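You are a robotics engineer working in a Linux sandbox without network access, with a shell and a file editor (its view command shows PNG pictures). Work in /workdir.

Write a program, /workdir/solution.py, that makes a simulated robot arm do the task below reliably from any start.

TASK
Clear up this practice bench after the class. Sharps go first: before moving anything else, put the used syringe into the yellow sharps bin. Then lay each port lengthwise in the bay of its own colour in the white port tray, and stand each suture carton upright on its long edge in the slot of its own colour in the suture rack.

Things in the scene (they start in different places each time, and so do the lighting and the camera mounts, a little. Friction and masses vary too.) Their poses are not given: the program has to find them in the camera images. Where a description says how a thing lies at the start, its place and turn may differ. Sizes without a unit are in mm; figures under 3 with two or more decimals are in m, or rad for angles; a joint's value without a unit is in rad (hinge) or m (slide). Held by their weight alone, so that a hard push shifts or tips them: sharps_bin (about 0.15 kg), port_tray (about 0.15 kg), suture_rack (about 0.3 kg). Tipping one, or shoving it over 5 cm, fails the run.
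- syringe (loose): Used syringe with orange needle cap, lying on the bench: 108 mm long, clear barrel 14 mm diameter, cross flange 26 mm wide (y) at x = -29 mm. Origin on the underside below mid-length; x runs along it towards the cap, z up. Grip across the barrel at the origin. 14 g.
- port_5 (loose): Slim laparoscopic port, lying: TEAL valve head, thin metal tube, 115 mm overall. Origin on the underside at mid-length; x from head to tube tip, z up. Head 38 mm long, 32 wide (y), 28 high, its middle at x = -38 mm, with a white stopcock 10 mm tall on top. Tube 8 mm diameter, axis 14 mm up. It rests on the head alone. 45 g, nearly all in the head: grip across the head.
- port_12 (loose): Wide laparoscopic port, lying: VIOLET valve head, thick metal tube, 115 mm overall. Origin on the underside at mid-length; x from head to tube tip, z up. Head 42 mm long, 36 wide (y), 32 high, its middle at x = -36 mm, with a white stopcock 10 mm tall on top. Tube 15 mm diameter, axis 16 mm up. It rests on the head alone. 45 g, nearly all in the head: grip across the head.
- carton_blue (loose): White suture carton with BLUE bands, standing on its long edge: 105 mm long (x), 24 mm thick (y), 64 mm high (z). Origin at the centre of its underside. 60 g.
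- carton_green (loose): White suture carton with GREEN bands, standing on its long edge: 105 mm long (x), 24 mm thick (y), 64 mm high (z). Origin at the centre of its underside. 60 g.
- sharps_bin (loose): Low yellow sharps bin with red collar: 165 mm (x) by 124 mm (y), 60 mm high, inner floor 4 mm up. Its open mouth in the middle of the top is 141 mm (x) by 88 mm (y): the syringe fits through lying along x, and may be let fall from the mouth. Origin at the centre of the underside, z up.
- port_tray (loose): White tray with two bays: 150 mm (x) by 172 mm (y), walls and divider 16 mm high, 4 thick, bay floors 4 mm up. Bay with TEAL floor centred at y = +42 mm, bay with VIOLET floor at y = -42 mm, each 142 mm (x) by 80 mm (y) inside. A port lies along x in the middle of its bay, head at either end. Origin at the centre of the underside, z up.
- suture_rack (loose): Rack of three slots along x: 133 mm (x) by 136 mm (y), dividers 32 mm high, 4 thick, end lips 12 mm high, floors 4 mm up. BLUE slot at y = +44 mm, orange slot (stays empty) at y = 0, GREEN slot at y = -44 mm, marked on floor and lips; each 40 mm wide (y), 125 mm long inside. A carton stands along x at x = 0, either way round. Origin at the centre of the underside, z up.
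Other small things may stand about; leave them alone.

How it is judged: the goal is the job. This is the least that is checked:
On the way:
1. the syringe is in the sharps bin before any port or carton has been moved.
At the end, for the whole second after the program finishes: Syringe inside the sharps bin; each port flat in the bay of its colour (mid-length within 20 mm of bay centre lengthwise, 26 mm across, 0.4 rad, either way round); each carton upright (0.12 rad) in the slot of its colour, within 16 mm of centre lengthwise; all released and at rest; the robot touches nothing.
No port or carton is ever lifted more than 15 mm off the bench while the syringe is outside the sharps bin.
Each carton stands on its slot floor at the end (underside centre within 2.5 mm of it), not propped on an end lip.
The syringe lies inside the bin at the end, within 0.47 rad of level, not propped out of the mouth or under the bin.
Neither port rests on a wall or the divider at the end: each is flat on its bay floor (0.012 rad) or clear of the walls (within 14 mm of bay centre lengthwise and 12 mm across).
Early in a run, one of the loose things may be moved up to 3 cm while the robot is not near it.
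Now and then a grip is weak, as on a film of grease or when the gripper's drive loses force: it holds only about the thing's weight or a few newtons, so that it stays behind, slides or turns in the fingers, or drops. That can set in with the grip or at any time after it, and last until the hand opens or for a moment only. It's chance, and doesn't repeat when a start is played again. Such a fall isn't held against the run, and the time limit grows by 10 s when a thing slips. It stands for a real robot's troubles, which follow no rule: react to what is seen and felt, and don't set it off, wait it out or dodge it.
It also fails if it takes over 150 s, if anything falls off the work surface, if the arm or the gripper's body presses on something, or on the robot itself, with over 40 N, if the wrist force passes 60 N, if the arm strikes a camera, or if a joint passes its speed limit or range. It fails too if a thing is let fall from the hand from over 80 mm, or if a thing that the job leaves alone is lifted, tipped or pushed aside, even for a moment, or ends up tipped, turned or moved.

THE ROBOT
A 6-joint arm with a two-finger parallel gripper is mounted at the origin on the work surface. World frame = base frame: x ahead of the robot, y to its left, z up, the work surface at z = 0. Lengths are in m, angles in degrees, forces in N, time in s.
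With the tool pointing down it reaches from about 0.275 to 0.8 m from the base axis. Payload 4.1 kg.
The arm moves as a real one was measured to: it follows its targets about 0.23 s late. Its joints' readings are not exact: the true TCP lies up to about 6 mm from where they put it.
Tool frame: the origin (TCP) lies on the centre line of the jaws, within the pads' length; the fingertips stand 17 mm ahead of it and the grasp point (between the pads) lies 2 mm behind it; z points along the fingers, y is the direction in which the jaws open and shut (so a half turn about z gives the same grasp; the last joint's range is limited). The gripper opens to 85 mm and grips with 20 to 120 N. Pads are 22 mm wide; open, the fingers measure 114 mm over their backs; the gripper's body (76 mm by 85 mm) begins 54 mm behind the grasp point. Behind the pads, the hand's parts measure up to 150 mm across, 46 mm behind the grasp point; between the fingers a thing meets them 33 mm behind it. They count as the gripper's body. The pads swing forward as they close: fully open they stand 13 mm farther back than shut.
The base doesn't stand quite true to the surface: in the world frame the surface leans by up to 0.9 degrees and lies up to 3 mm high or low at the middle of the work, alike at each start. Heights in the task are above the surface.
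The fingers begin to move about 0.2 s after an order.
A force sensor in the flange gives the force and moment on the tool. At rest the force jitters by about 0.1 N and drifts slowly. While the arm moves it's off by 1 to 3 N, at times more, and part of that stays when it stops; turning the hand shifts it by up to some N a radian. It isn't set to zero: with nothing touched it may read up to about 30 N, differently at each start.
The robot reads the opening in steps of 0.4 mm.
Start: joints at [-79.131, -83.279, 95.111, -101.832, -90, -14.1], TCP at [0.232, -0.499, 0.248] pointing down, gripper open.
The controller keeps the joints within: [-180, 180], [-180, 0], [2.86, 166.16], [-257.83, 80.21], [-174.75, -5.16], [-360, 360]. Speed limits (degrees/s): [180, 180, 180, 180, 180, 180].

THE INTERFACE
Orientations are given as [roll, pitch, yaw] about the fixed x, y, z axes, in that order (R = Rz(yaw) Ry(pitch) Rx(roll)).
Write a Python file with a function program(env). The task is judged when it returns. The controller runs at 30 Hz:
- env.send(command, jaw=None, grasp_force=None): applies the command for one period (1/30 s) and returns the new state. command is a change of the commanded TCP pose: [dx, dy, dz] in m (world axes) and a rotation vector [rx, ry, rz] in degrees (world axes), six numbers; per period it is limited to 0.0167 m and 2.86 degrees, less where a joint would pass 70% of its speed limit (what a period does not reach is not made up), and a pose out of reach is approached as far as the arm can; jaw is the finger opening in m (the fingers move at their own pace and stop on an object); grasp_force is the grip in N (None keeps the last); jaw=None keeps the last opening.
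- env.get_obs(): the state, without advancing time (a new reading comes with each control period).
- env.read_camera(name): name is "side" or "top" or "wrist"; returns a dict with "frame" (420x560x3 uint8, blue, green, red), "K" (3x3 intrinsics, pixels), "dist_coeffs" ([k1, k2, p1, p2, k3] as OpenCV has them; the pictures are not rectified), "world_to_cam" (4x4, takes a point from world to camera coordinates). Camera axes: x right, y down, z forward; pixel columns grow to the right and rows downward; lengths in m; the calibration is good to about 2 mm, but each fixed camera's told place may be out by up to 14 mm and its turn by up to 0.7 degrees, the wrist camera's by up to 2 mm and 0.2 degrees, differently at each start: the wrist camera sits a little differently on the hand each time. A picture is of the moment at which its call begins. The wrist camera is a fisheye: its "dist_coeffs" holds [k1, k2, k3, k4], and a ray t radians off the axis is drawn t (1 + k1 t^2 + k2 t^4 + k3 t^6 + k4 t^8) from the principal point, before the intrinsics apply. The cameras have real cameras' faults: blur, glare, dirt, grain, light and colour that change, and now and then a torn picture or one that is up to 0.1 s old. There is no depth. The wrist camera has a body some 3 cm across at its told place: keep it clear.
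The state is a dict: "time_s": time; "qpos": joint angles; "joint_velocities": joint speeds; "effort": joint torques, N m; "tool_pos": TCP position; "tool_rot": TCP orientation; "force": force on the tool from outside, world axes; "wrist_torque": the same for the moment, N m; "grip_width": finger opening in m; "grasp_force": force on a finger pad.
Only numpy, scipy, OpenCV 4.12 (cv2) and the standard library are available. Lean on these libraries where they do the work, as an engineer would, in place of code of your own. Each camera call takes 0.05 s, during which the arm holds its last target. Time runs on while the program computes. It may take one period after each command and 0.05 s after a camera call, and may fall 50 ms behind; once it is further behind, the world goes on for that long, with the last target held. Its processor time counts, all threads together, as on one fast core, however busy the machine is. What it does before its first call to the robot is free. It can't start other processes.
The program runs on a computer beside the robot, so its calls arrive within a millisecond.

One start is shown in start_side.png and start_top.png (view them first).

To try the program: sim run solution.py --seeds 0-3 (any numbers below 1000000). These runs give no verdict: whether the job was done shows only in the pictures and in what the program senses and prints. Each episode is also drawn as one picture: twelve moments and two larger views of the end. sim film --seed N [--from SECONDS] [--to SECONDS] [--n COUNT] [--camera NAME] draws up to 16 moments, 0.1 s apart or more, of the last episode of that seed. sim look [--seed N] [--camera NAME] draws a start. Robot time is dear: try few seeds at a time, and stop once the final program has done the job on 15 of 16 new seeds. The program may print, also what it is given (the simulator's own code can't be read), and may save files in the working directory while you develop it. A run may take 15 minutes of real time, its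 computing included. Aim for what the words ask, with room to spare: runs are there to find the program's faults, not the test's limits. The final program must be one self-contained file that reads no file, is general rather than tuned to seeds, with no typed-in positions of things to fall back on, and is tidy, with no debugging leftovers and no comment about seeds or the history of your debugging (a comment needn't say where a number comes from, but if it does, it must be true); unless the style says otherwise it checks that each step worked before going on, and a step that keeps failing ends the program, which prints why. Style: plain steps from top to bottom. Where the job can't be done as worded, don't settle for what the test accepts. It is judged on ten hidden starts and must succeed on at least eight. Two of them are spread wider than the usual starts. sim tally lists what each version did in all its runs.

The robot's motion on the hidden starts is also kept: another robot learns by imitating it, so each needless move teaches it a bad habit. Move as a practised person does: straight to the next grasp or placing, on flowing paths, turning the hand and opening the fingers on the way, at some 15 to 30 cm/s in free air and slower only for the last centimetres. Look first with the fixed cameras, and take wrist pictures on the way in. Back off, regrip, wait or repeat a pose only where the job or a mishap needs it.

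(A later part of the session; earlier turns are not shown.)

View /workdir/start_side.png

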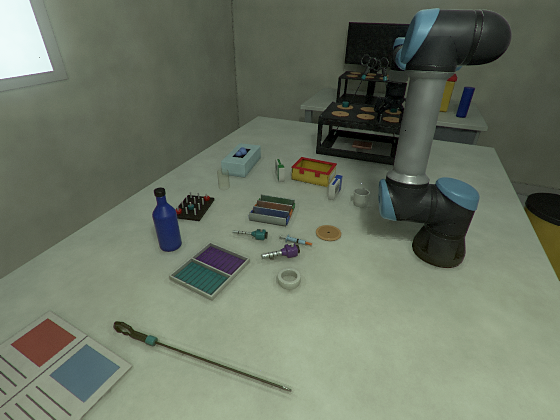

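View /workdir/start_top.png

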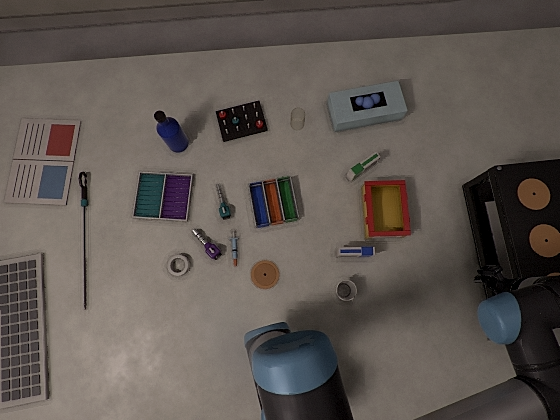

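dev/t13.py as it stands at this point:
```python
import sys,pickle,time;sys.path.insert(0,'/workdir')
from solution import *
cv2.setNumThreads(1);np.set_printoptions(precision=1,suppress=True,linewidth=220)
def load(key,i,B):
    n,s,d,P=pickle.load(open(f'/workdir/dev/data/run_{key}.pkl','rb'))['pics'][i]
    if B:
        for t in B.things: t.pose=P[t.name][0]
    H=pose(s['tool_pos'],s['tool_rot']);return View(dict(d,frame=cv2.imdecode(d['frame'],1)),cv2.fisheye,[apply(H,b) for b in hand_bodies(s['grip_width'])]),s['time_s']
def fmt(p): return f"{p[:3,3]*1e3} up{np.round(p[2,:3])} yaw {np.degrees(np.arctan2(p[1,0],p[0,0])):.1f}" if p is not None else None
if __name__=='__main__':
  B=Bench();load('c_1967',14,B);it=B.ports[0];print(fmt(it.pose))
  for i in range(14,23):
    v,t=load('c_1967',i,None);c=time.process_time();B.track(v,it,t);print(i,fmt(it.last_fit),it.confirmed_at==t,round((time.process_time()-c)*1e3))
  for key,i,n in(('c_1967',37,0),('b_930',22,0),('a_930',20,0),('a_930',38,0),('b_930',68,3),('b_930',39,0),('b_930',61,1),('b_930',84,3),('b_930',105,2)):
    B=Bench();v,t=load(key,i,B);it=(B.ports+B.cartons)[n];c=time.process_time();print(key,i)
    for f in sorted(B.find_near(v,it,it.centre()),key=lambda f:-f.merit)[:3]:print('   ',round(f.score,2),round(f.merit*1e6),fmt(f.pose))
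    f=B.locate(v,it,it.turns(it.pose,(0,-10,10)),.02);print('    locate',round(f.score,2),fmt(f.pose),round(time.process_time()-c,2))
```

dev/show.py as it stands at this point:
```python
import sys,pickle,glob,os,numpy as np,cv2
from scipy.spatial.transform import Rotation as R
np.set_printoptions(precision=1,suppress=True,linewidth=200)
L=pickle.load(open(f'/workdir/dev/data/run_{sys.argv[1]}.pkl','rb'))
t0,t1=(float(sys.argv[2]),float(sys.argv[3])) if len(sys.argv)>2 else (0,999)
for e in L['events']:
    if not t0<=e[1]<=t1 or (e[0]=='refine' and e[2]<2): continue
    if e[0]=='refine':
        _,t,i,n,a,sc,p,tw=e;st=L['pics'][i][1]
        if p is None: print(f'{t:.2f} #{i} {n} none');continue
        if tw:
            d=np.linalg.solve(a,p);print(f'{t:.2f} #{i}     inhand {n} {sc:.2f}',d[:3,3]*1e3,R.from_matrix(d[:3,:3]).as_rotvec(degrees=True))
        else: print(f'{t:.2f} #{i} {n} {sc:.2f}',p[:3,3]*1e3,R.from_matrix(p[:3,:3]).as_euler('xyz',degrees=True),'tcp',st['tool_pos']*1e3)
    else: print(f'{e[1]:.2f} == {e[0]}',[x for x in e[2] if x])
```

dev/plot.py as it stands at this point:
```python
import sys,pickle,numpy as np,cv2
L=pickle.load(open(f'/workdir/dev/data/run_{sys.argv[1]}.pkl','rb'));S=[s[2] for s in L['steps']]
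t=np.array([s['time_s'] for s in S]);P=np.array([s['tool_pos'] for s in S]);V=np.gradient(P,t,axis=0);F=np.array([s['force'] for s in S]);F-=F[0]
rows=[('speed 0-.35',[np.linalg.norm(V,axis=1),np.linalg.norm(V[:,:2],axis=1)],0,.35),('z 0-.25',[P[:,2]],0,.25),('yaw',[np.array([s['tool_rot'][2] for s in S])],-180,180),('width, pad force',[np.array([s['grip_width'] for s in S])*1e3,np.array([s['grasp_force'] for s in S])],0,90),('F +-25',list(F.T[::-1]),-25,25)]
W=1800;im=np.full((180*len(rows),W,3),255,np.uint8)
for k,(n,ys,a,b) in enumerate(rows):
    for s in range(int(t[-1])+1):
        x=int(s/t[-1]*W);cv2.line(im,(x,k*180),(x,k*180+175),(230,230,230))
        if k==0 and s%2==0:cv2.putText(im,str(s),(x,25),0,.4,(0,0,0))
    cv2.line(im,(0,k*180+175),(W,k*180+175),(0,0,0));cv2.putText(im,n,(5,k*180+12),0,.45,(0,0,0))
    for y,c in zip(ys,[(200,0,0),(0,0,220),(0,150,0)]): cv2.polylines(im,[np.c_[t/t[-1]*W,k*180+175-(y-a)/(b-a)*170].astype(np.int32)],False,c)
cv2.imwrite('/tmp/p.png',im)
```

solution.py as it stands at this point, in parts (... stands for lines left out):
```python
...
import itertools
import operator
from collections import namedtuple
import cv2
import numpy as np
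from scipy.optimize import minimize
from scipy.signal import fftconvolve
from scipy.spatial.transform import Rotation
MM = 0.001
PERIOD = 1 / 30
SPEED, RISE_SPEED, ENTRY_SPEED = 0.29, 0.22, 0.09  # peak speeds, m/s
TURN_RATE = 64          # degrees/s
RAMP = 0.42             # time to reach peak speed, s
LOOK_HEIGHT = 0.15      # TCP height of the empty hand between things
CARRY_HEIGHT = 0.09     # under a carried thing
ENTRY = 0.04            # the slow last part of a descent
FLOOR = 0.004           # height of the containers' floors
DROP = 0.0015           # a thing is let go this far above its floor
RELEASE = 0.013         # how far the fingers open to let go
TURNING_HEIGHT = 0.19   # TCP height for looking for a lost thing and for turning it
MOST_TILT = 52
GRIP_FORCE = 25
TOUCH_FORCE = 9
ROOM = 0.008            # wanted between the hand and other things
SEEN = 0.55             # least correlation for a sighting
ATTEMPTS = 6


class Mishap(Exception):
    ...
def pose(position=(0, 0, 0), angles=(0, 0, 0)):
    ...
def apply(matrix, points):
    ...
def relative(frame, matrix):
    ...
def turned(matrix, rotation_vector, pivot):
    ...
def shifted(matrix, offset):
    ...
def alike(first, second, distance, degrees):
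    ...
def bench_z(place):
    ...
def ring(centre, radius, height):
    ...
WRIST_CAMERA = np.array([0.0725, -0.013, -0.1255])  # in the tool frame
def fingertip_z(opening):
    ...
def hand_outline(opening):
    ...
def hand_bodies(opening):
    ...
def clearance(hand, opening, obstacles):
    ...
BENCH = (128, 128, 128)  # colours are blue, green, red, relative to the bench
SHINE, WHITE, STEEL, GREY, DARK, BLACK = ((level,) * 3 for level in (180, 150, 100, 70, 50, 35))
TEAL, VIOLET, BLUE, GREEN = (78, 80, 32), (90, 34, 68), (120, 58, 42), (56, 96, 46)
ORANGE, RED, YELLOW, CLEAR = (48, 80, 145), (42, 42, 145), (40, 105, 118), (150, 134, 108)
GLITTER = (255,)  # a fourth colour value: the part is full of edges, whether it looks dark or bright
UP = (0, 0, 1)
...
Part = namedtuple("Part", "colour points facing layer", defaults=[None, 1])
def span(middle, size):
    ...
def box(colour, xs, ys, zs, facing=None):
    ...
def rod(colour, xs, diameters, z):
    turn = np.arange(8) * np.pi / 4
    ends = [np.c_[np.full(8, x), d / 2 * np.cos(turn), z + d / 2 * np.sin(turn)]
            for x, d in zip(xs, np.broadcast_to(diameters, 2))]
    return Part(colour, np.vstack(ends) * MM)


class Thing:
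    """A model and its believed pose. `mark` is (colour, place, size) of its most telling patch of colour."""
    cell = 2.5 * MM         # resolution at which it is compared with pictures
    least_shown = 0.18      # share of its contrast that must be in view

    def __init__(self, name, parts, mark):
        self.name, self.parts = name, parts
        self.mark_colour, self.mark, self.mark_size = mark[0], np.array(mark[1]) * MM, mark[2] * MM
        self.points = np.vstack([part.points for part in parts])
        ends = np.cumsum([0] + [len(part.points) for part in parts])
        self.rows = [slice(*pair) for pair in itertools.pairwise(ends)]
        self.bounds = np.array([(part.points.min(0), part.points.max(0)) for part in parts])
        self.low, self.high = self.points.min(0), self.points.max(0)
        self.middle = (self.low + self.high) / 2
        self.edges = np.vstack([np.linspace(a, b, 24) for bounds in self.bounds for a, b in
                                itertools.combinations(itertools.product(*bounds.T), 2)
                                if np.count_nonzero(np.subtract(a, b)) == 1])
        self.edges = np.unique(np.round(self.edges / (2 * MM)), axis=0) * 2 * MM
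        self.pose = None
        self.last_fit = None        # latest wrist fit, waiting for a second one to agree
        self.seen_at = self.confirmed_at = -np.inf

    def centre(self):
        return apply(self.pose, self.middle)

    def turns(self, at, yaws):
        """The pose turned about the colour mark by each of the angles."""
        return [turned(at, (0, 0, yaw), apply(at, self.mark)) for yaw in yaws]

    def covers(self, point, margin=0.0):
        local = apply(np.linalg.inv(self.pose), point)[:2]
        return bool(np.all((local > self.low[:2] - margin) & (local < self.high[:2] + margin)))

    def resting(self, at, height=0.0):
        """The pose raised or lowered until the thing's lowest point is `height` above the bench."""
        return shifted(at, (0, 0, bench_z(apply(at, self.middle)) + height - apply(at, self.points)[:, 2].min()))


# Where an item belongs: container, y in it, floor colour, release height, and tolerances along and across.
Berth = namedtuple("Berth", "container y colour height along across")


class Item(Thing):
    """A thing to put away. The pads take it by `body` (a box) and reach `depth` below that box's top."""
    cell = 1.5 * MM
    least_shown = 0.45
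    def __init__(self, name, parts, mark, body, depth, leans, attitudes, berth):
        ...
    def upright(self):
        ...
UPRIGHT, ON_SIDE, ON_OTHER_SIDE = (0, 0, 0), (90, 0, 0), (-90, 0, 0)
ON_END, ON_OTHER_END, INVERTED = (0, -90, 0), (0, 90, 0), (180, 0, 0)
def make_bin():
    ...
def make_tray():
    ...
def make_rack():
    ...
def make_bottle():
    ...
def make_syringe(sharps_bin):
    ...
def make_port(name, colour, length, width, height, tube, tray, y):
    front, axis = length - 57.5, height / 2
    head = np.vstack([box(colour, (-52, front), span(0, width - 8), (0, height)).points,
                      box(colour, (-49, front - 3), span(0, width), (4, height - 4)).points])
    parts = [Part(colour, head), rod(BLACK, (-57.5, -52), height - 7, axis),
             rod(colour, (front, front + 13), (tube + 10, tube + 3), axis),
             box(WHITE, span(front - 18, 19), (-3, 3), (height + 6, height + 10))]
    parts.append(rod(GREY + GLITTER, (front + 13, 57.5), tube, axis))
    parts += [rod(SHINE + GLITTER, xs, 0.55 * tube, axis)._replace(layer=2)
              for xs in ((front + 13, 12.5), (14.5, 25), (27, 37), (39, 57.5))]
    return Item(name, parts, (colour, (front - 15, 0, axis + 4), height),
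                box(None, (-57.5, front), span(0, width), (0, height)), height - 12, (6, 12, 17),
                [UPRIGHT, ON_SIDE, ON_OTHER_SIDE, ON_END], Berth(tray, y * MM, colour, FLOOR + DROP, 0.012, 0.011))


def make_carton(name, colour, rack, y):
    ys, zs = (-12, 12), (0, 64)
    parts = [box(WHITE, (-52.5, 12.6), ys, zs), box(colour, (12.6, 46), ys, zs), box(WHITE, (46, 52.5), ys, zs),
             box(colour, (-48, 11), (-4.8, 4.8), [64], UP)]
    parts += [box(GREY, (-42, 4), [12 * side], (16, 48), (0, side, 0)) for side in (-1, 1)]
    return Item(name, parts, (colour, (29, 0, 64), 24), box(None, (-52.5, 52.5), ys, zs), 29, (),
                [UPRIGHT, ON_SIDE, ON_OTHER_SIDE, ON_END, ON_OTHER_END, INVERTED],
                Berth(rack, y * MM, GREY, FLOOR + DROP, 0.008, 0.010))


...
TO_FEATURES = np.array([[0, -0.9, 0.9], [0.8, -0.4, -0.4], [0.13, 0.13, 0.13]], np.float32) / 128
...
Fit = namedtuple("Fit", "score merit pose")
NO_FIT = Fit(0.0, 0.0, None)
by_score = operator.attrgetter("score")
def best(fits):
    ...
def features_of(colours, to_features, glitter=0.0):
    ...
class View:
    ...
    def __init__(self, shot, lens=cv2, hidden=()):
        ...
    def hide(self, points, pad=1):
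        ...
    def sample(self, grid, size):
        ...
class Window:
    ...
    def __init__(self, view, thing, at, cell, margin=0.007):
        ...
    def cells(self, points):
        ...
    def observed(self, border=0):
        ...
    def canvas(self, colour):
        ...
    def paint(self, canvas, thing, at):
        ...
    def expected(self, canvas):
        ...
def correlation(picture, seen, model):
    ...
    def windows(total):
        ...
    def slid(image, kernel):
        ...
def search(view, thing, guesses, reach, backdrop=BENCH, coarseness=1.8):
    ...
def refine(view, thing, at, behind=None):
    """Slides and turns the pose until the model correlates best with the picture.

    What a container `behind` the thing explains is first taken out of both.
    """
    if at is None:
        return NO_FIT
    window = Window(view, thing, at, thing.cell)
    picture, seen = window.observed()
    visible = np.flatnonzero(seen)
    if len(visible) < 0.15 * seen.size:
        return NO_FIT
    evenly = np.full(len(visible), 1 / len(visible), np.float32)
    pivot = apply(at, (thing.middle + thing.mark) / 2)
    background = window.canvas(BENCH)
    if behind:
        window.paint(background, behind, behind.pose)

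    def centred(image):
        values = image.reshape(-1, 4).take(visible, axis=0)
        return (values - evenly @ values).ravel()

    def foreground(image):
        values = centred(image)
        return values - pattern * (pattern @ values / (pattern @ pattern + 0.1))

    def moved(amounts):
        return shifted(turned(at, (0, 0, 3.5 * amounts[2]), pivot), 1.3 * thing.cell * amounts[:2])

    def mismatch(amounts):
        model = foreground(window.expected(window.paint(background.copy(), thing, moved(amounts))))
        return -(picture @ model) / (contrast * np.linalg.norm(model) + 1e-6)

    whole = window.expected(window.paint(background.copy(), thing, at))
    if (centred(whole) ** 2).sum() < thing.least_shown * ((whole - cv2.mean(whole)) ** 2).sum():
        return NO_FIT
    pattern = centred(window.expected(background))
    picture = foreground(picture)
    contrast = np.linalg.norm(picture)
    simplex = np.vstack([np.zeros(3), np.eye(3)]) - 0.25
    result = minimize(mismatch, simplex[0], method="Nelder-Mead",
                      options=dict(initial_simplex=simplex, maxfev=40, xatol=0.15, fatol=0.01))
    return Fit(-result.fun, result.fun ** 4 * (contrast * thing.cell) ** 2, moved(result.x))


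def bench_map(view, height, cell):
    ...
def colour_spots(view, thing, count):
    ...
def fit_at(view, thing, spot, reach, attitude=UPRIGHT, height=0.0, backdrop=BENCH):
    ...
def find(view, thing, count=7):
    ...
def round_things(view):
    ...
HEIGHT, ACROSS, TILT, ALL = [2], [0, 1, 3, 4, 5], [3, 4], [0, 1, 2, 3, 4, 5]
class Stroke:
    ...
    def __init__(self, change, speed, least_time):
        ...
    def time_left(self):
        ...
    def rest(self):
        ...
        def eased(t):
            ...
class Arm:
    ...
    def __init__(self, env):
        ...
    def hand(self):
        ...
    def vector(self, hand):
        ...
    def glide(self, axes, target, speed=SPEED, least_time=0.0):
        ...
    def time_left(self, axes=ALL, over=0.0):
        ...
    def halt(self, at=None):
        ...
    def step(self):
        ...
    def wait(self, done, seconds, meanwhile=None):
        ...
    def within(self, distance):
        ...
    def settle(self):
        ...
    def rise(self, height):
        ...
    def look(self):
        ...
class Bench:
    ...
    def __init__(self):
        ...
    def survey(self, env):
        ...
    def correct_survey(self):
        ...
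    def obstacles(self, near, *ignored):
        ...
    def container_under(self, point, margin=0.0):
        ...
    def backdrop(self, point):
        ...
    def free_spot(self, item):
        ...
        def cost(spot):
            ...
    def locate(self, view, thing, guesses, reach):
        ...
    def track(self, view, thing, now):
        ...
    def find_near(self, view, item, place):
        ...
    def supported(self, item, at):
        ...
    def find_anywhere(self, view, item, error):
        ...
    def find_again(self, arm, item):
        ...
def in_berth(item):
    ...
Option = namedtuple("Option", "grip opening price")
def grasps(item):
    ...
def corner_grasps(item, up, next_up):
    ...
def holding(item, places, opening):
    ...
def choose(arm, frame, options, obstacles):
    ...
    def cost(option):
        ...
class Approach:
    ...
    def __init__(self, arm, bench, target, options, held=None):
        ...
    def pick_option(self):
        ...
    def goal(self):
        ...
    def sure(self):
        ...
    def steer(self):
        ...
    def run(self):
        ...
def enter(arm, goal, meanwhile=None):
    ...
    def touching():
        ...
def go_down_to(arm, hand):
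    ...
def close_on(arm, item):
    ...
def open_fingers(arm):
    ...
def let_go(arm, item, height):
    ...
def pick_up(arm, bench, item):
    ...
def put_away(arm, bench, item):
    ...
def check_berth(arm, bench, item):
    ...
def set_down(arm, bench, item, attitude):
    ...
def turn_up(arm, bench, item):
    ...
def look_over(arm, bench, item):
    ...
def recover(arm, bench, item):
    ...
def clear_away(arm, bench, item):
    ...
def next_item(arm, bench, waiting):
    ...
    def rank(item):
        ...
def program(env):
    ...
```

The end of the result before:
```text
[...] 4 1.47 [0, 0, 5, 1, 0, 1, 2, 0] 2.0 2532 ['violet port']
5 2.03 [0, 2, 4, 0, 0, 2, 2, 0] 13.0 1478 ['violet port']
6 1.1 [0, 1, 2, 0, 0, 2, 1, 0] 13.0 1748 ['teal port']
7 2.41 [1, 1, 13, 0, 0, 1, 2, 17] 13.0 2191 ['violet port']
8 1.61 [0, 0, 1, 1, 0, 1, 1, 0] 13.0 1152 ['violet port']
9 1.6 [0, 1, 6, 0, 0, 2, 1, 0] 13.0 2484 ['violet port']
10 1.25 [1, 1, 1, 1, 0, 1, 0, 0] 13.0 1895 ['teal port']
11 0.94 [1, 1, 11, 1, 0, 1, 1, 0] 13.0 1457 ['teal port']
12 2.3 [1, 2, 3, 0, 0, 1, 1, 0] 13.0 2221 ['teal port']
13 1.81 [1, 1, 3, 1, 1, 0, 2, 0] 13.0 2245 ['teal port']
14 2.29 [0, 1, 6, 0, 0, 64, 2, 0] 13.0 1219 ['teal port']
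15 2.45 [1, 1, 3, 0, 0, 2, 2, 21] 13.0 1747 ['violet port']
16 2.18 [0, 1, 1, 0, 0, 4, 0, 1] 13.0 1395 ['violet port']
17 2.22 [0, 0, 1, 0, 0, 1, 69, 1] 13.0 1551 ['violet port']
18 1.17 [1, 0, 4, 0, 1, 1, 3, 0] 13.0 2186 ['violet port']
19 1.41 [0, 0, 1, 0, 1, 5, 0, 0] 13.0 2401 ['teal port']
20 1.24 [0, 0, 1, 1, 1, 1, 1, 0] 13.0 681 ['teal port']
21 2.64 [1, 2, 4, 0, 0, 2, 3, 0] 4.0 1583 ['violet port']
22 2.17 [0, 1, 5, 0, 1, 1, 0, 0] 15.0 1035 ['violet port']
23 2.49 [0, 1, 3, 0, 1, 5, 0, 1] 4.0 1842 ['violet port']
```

```bash
cd /workdir; cat > dev/ed.py <<'E'
s=open('/workdir/solution.py').read()
def rep(a,b,n=1):
    global s
    assert s.count(a)==n,(a,s.count(a));s=s.replace(a,b)
def between(a,b,new):
    global s
    i=s.index(a);j=s.index(b,i);s=s[:i]+new+s[j:]
def save(): open('/workdir/solution.py','w').write(s)
E
python3 - <<'E'
exec(open('dev/ed.py').read())
between("    whole = window.expected(window.paint(background.copy(), thing, at))","    picture = foreground(picture)",'''    pattern = window.expected(background)
    signal = ((window.expected(window.paint(background.copy(), thing, at)) - pattern) ** 2).sum(2)
    if signal[seen].sum() < thing.least_shown * signal.sum():
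        return NO_FIT
    pattern = centred(pattern)
''')
rep("least_shown = 0.45","least_shown = 0.4")
rep("(height + 6, height + 10))]","(height + 6, height + 10)),\n             box(STEEL, span(front - 18, 7), (-3.5, 3.5), (height, height + 6))]")
save()
E
OMP_NUM_THREADS=1 python3 dev/t13.py | tail -32
cat > dev/go.sh <<'E'
#!/bin/bash
# usage: go.sh seeds ; tiles the end views of the runs into /tmp/f.png
cd /workdir; sim run ${2:-dev/wrap.py} --seeds $1 | tee /tmp/out.txt | grep -v 'drawn, picture'
python3 - <<'P'
import re,cv2,numpy as np
L=re.findall(r'seed (\d+) drawn, picture: (\S+)',open('/tmp/out.txt').read());o=[]
for s,f in L:
    im=cv2.imread(f);im=im[675:];im=cv2.resize(im,None,fx=.75,fy=.75,interpolation=cv2.INTER_AREA) if len(L)>4 else im
    cv2.putText(im,s,(200,30),0,1,(0,0,255),2);o.append(im)
if len(o)>4:
    if len(o)%2:o.append(0*o[0])
    o=[np.hstack(o[i:i+2]) for i in range(0,len(o),2)]
cv2.imwrite('/tmp/f.png',np.vstack(o))
P
E
chmod +x dev/go.sh; dev/go.sh 2
```

View /tmp/f.png

```text
    0.72 33 [ 459.9 -109.4   24.4] up[ 0. -1.  0.] yaw 70.5
    0.71 29 [429.7 -98.8  24.4] up[0. 1. 0.] yaw 70.1
    locate 0.67 [446.4 -96.6  33.7] up[0. 0. 1.] yaw 70.0 1.3
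a_930 38
    0.78 45 [462.4 -87.3  24.3] up[0. 1. 0.] yaw 116.0
    0.8 44 [491.6 -72.9  24.3] up[ 0. -1.  0.] yaw 116.7
    0.71 28 [476.8 -79.5   6.3] up[0. 0. 1.] yaw 116.3
    locate 0.22 [ 421.5 -199.7   63.4] up[1. 0. 0.] yaw -28.7 1.32
b_930 68
    0.86 45 [653.  149.5   8.1] up[0. 0. 1.] yaw -97.7
    0.76 35 [645.2  91.5  72.1] up[ 0.  0. -1.] yaw 82.4
    0.6 15 [692.2 134.8  20.1] up[ 0. -1.  0.] yaw 159.0
    locate 0.7 [653.6 166.1  47. ] up[ 0. -0.  1.] yaw -97.8 1.45
b_930 39
    0.78 18 [ 480.9 -351.3   12. ] up[0. 0. 1.] yaw -3.0
    0.63 8 [ 483.1 -334.1   30. ] up[0. 1. 0.] yaw -4.9
    0.63 8 [ 480.  -366.3   30. ] up[ 0. -1.  0.] yaw -4.6
    locate 0.8 [ 481.2 -351.2   11.6] up[-0.  0.  1.] yaw -3.2 3.02
b_930 61
    0.78 13 [ 484.1 -265.    11.6] up[0. 0. 1.] yaw 178.1
    0.77 10 [ 462.4 -277.8   27.6] up[ 0. -1.  0.] yaw -3.7
    0.61 4 [ 530.9 -261.4   80.6] up[1. 0. 0.] yaw 3.4
    locate 0.78 [ 483.3 -265.    11.2] up[ 0. -0.  1.] yaw 178.3 2.69
b_930 84
    0.84 25 [ 687.2 -143.    13. ] up[0. 0. 1.] yaw -179.3
    0.58 9 [ 665.6 -172.7   73. ] up[ 0.  0. -1.] yaw 149.2
    locate 0.83 [ 687.5 -143.2   13.5] up[-0.  0.  1.] yaw -179.4 5.55
b_930 105
    0.75 21 [682.2 -55.7  12.6] up[0. 0. 1.] yaw 1.7
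    0.59 6 [611.5 -40.9  65.1] up[-1.  0.  0.] yaw -12.9
    0.57 5 [688.5 -52.6  40.6] up[0. 0. 1.] yaw -1.3
    locate 0.76 [682.6 -56.1  13.1] up[-0.  0.  1.] yaw 0.8 4.52
seed 2: ran (43.03 s, 2.46 s of it while the program computed)
  peaks (forces smoothed over 0.04 s; joint_speed as a share of its limit): {'wrist_N': 38.19, 'joint_speed': 0.41}
  printed:
    39.4 s, green carton: it is not seen in its place.
    The bench is clear.
    log c_1967 t 40.4
1 run
```

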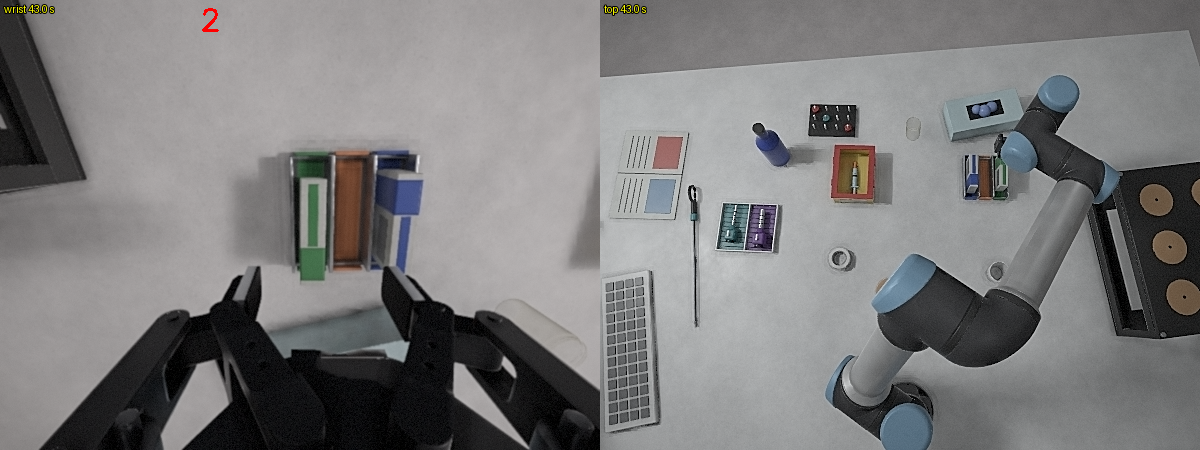

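```bash
cd /workdir; python3 dev/show.py c_1967 36 50 2>/dev/null; python3 dev/plot.py c_1967
```

View /tmp/p.png

```text
36.98 #74 suture rack none
37.17 #75 suture rack 0.78 [ 655.2 -314.8    9.2] [ 0.   0.  -7.4] tcp [ 601.3 -334.3  146.6]
37.35 #76 suture rack 0.80 [ 654.1 -315.2    9.2] [ 0.   0.  -7.4] tcp [ 627.3 -347.   137.4]
37.53 #77 suture rack 0.78 [ 653.  -314.1    9.2] [ 0.   0.  -7.4] tcp [ 639.7 -353.   120.9]
38.05 == enter []
38.68 == let_go ['green carton']
38.68 #78 green carton 0.78 [ 658. -359.   14.] [-0.1 -0.1 -7. ] tcp [ 644.7 -357.4   90.8]
38.83 #79 green carton 0.79 [ 657.1 -359.4   14. ] [-0.1 -0.1 -7.2] tcp [ 644.9 -357.7  109. ]
38.98 #80 green carton 0.80 [ 657.2 -359.5   14. ] [-0.1 -0.1 -7.3] tcp [ 645.  -357.7  126.8]
39.13 #81 green carton 0.79 [ 656.6 -359.3   14. ] [-0.1 -0.1 -7.2] tcp [ 644.9 -357.6  139.9]
39.28 #82 green carton 0.79 [ 655.9 -359.2   14. ] [-0.1 -0.1 -7.2] tcp [ 644.8 -357.6  146.6]
40.40 #83 green carton 0.33 [ 729.9 -333.1   21.4] [  90.     0.  -101.6] tcp [ 645.7 -358.2  188.8]
40.40 #83 green carton 0.45 [ 687.2 -383.2  105.6] [180.    0.  126.1] tcp [ 645.7 -358.2  188.8]
40.40 #83 green carton 0.63 [ 639.9 -358.6   41.6] [ 0.   0.  -7.6] tcp [ 645.7 -358.2  188.8]
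40.40 #83 green carton 0.78 [ 656.7 -359.2    9.6] [ 0.   0.  -7.5] tcp [ 645.7 -358.2  188.8]
40.40 #83 green carton 0.36 [ 669.  -321.3   21.8] [ -90.     0.  -100.4] tcp [ 645.7 -358.2  188.8]
40.40 #83 green carton 0.52 [ 702.  -338.    77.6] [ 180.     0.  -115.5] tcp [ 645.7 -358.2  188.8]
40.40 #83 green carton 0.79 [ 654.7 -359.    13.6] [ 0.  0. -7.] tcp [ 645.7 -358.2  188.8]
40.40 #83 green carton 0.51 [ 703.7 -337.9   73.6] [-180.     0.  -114.9] tcp [ 645.7 -358.2  188.8]
40.40 == look_over ['green carton']
```

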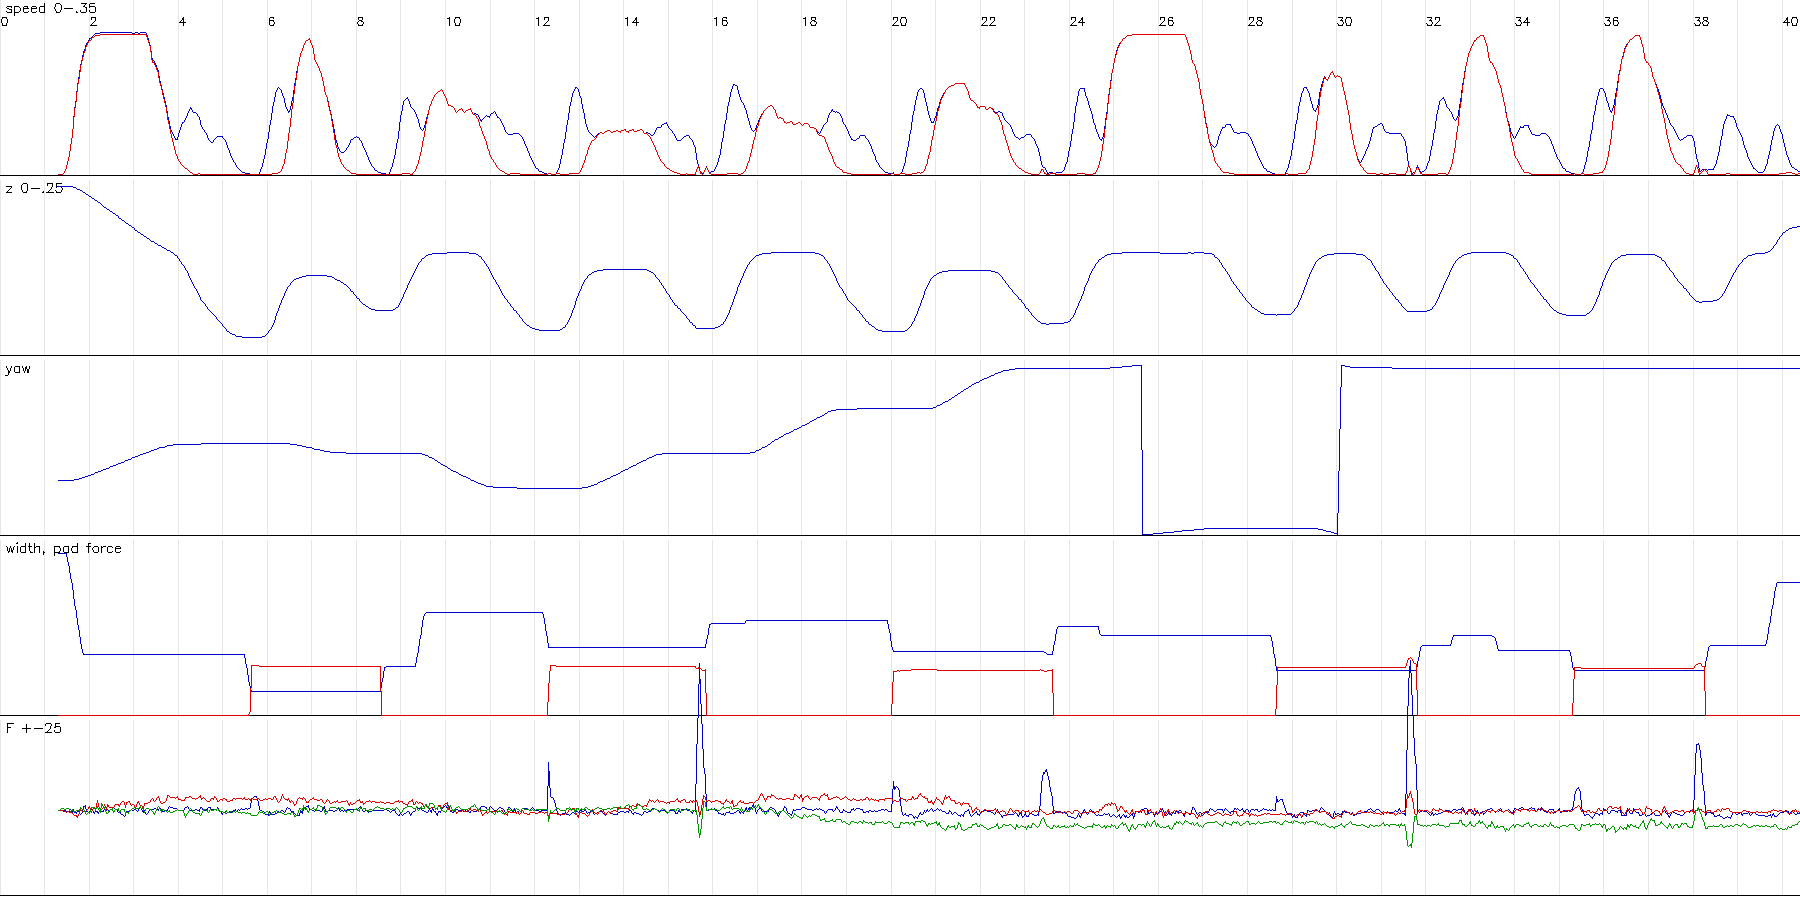

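```bash
cd /workdir; python3 - <<'E'
exec(open('dev/ed.py').read())
rep("GRIP_FORCE = 25","GRIP_FORCE = 20")
rep("FLOOR + DROP, 0.008, 0.010","FLOOR + DROP, 0.0055, 0.009")
save()
E
cat > dev/summ.py <<'E'
import sys,pickle,glob,os;sys.path.insert(0,'/workdir')
from solution import *
np.set_printoptions(precision=1,suppress=True,linewidth=220)
for f in sorted(glob.glob(f'/workdir/dev/data/run_{sys.argv[1]}*'),key=os.path.getmtime):
    L=pickle.load(open(f,'rb'));S=[s[2] for s in L['steps']];t=np.array([s['time_s'] for s in S]);F=np.array([s['force'] for s in S]);B=Bench()
    for th in B.things: th.pose=L['final'][th.name]
    o=f.split('run_')[1][:-4]+f' start {t[0]:.1f} '
    for e in L['events']:
        if e[0]=='close_on':
            i=np.searchsorted(t,e[1]);s=S[min(i+6,len(S)-1)];o+=f"| {e[2][1][:4]} w{s['grip_width']*1e3:.0f} lean{(S[i]['tool_rot'][0])%360-180:.0f} f{np.linalg.norm(F[i-20:i+6]-F[i-25],axis=1).max():.0f} "
    print(o);print('     ',' '.join(f"{it.name[:4]} {(apply(relative(it.berth.container.pose,it.pose),it.middle)[:2]-(0,it.berth.y))*1e3}" for it in B.items))
    P=np.array([s['tool_pos'] for s in S]);v=np.linalg.norm(np.gradient(P,t,axis=0),axis=1);hov=(v<.025)&(P[:,2]>.09)&(t>t[0]+.5)&(t<t[-1]-.5)
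    G=np.array([s['grasp_force'] for s in S]);W=np.array([s['grip_width'] for s in S]);J=np.array([s[1] for s in L['steps']])
    weak=t[1:][(G[1:]<10)&(G[:-1]>=10)&(J[1:]==0)]
    print('      hover at',sorted(set(np.round(t[hov]*2)/2)) and np.array(sorted(set(np.round(t[hov]*2)/2))),'weak',weak,'late',round(float(np.maximum(np.diff(t)-.0834,0).sum()),2))
E
echo '{"tag":"d"}' > dev/cfg.json; dev/go.sh 3-6; python3 dev/summ.py d
```

View /tmp/f.png

```text
seed 3: ran (45.93 s, 1.26 s of it while the program computed)
  peaks (forces smoothed over 0.04 s; joint_speed as a share of its limit): {'wrist_N': 23.91, 'joint_speed': 0.31}
  printed:
    21.6 s, green carton: it slipped out of the fingers.
    The bench is clear.
    log d_-5909 t 44.6
seed 4: ran (43.74 s, 0.38 s of it while the program computed)
  peaks (forces smoothed over 0.04 s; joint_speed as a share of its limit): {'wrist_N': 4.7, 'joint_speed': 0.41}
  printed:
    The bench is clear.
    log d_-5309 t 42.4
seed 5: ran (41.66 s, 1.23 s of it while the program computed)
  peaks (forces smoothed over 0.04 s; joint_speed as a share of its limit): {'wrist_N': 9.4, 'joint_speed': 0.47}
  printed:
    The bench is clear.
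    log d_2174 t 40.3
seed 6: ran (42.45 s, 0.6 s of it while the program computed)
  peaks (forces smoothed over 0.04 s; joint_speed as a share of its limit): {'wrist_N': 4.8, 'joint_speed': 0.46}
  printed:
    The bench is clear.
    log d_-5201 t 41.1
4 run
d_-5309 start 0.4 | syri w13 lean-5 f2 | teal w32 lean-0 f7 | blue w24 lean-0 f4 | gree w24 lean0 f5 | viol w36 lean-0 f10 
      blue [-0.5  2.8] gree [-0.3  1.3] viol [-3.1 -1.7] teal [-0.7  3.7] syri [ 1.9 16. ]
      hover at [28.] weak [30.1] late 0.0
d_-5201 start 0.7 | syri w13 lean0 f3 | teal w32 lean-0 f5 | blue w24 lean0 f2 | gree w24 lean-0 f5 | viol w36 lean0 f10 
      blue [-1.5  0.2] gree [-1.3 -0.2] viol [-2.1 -1.9] teal [-0.1 -0.6] syri [5.3 9. ]
      hover at [19.5] weak [] late 0.0
d_2174 start 1.3 | syri w13 lean0 f2 | viol w36 lean-0 f6 | teal w32 lean0 f6 | gree w24 lean-0 f10 | blue w24 lean-0 f10 
      blue [-0.5  0.6] gree [-1.4 -1.5] viol [-1.1 -3.3] teal [-0.7  0.2] syri [ 0.9 -6.6]
      hover at [ 3.5 18.5 19.  26.  26.5] weak [ 6.3 28.2] late 0.0
d_-5909 start 0.8 | syri w13 lean0 f3 | viol w36 lean-0 f10 | gree w24 lean-0 f8 | gree w24 lean-0 f9 | teal w32 lean-0 f7 | blue w24 lean-0 f10 
      blue [-0.4  0.5] gree [ 0.2 -0.8] viol [ 1.4 -1.2] teal [-0.5  0.4] syri [ 2.4 -5.1]
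      hover at [22.5 23.  23.5] weak [21.2 32.8] late 0.48
```

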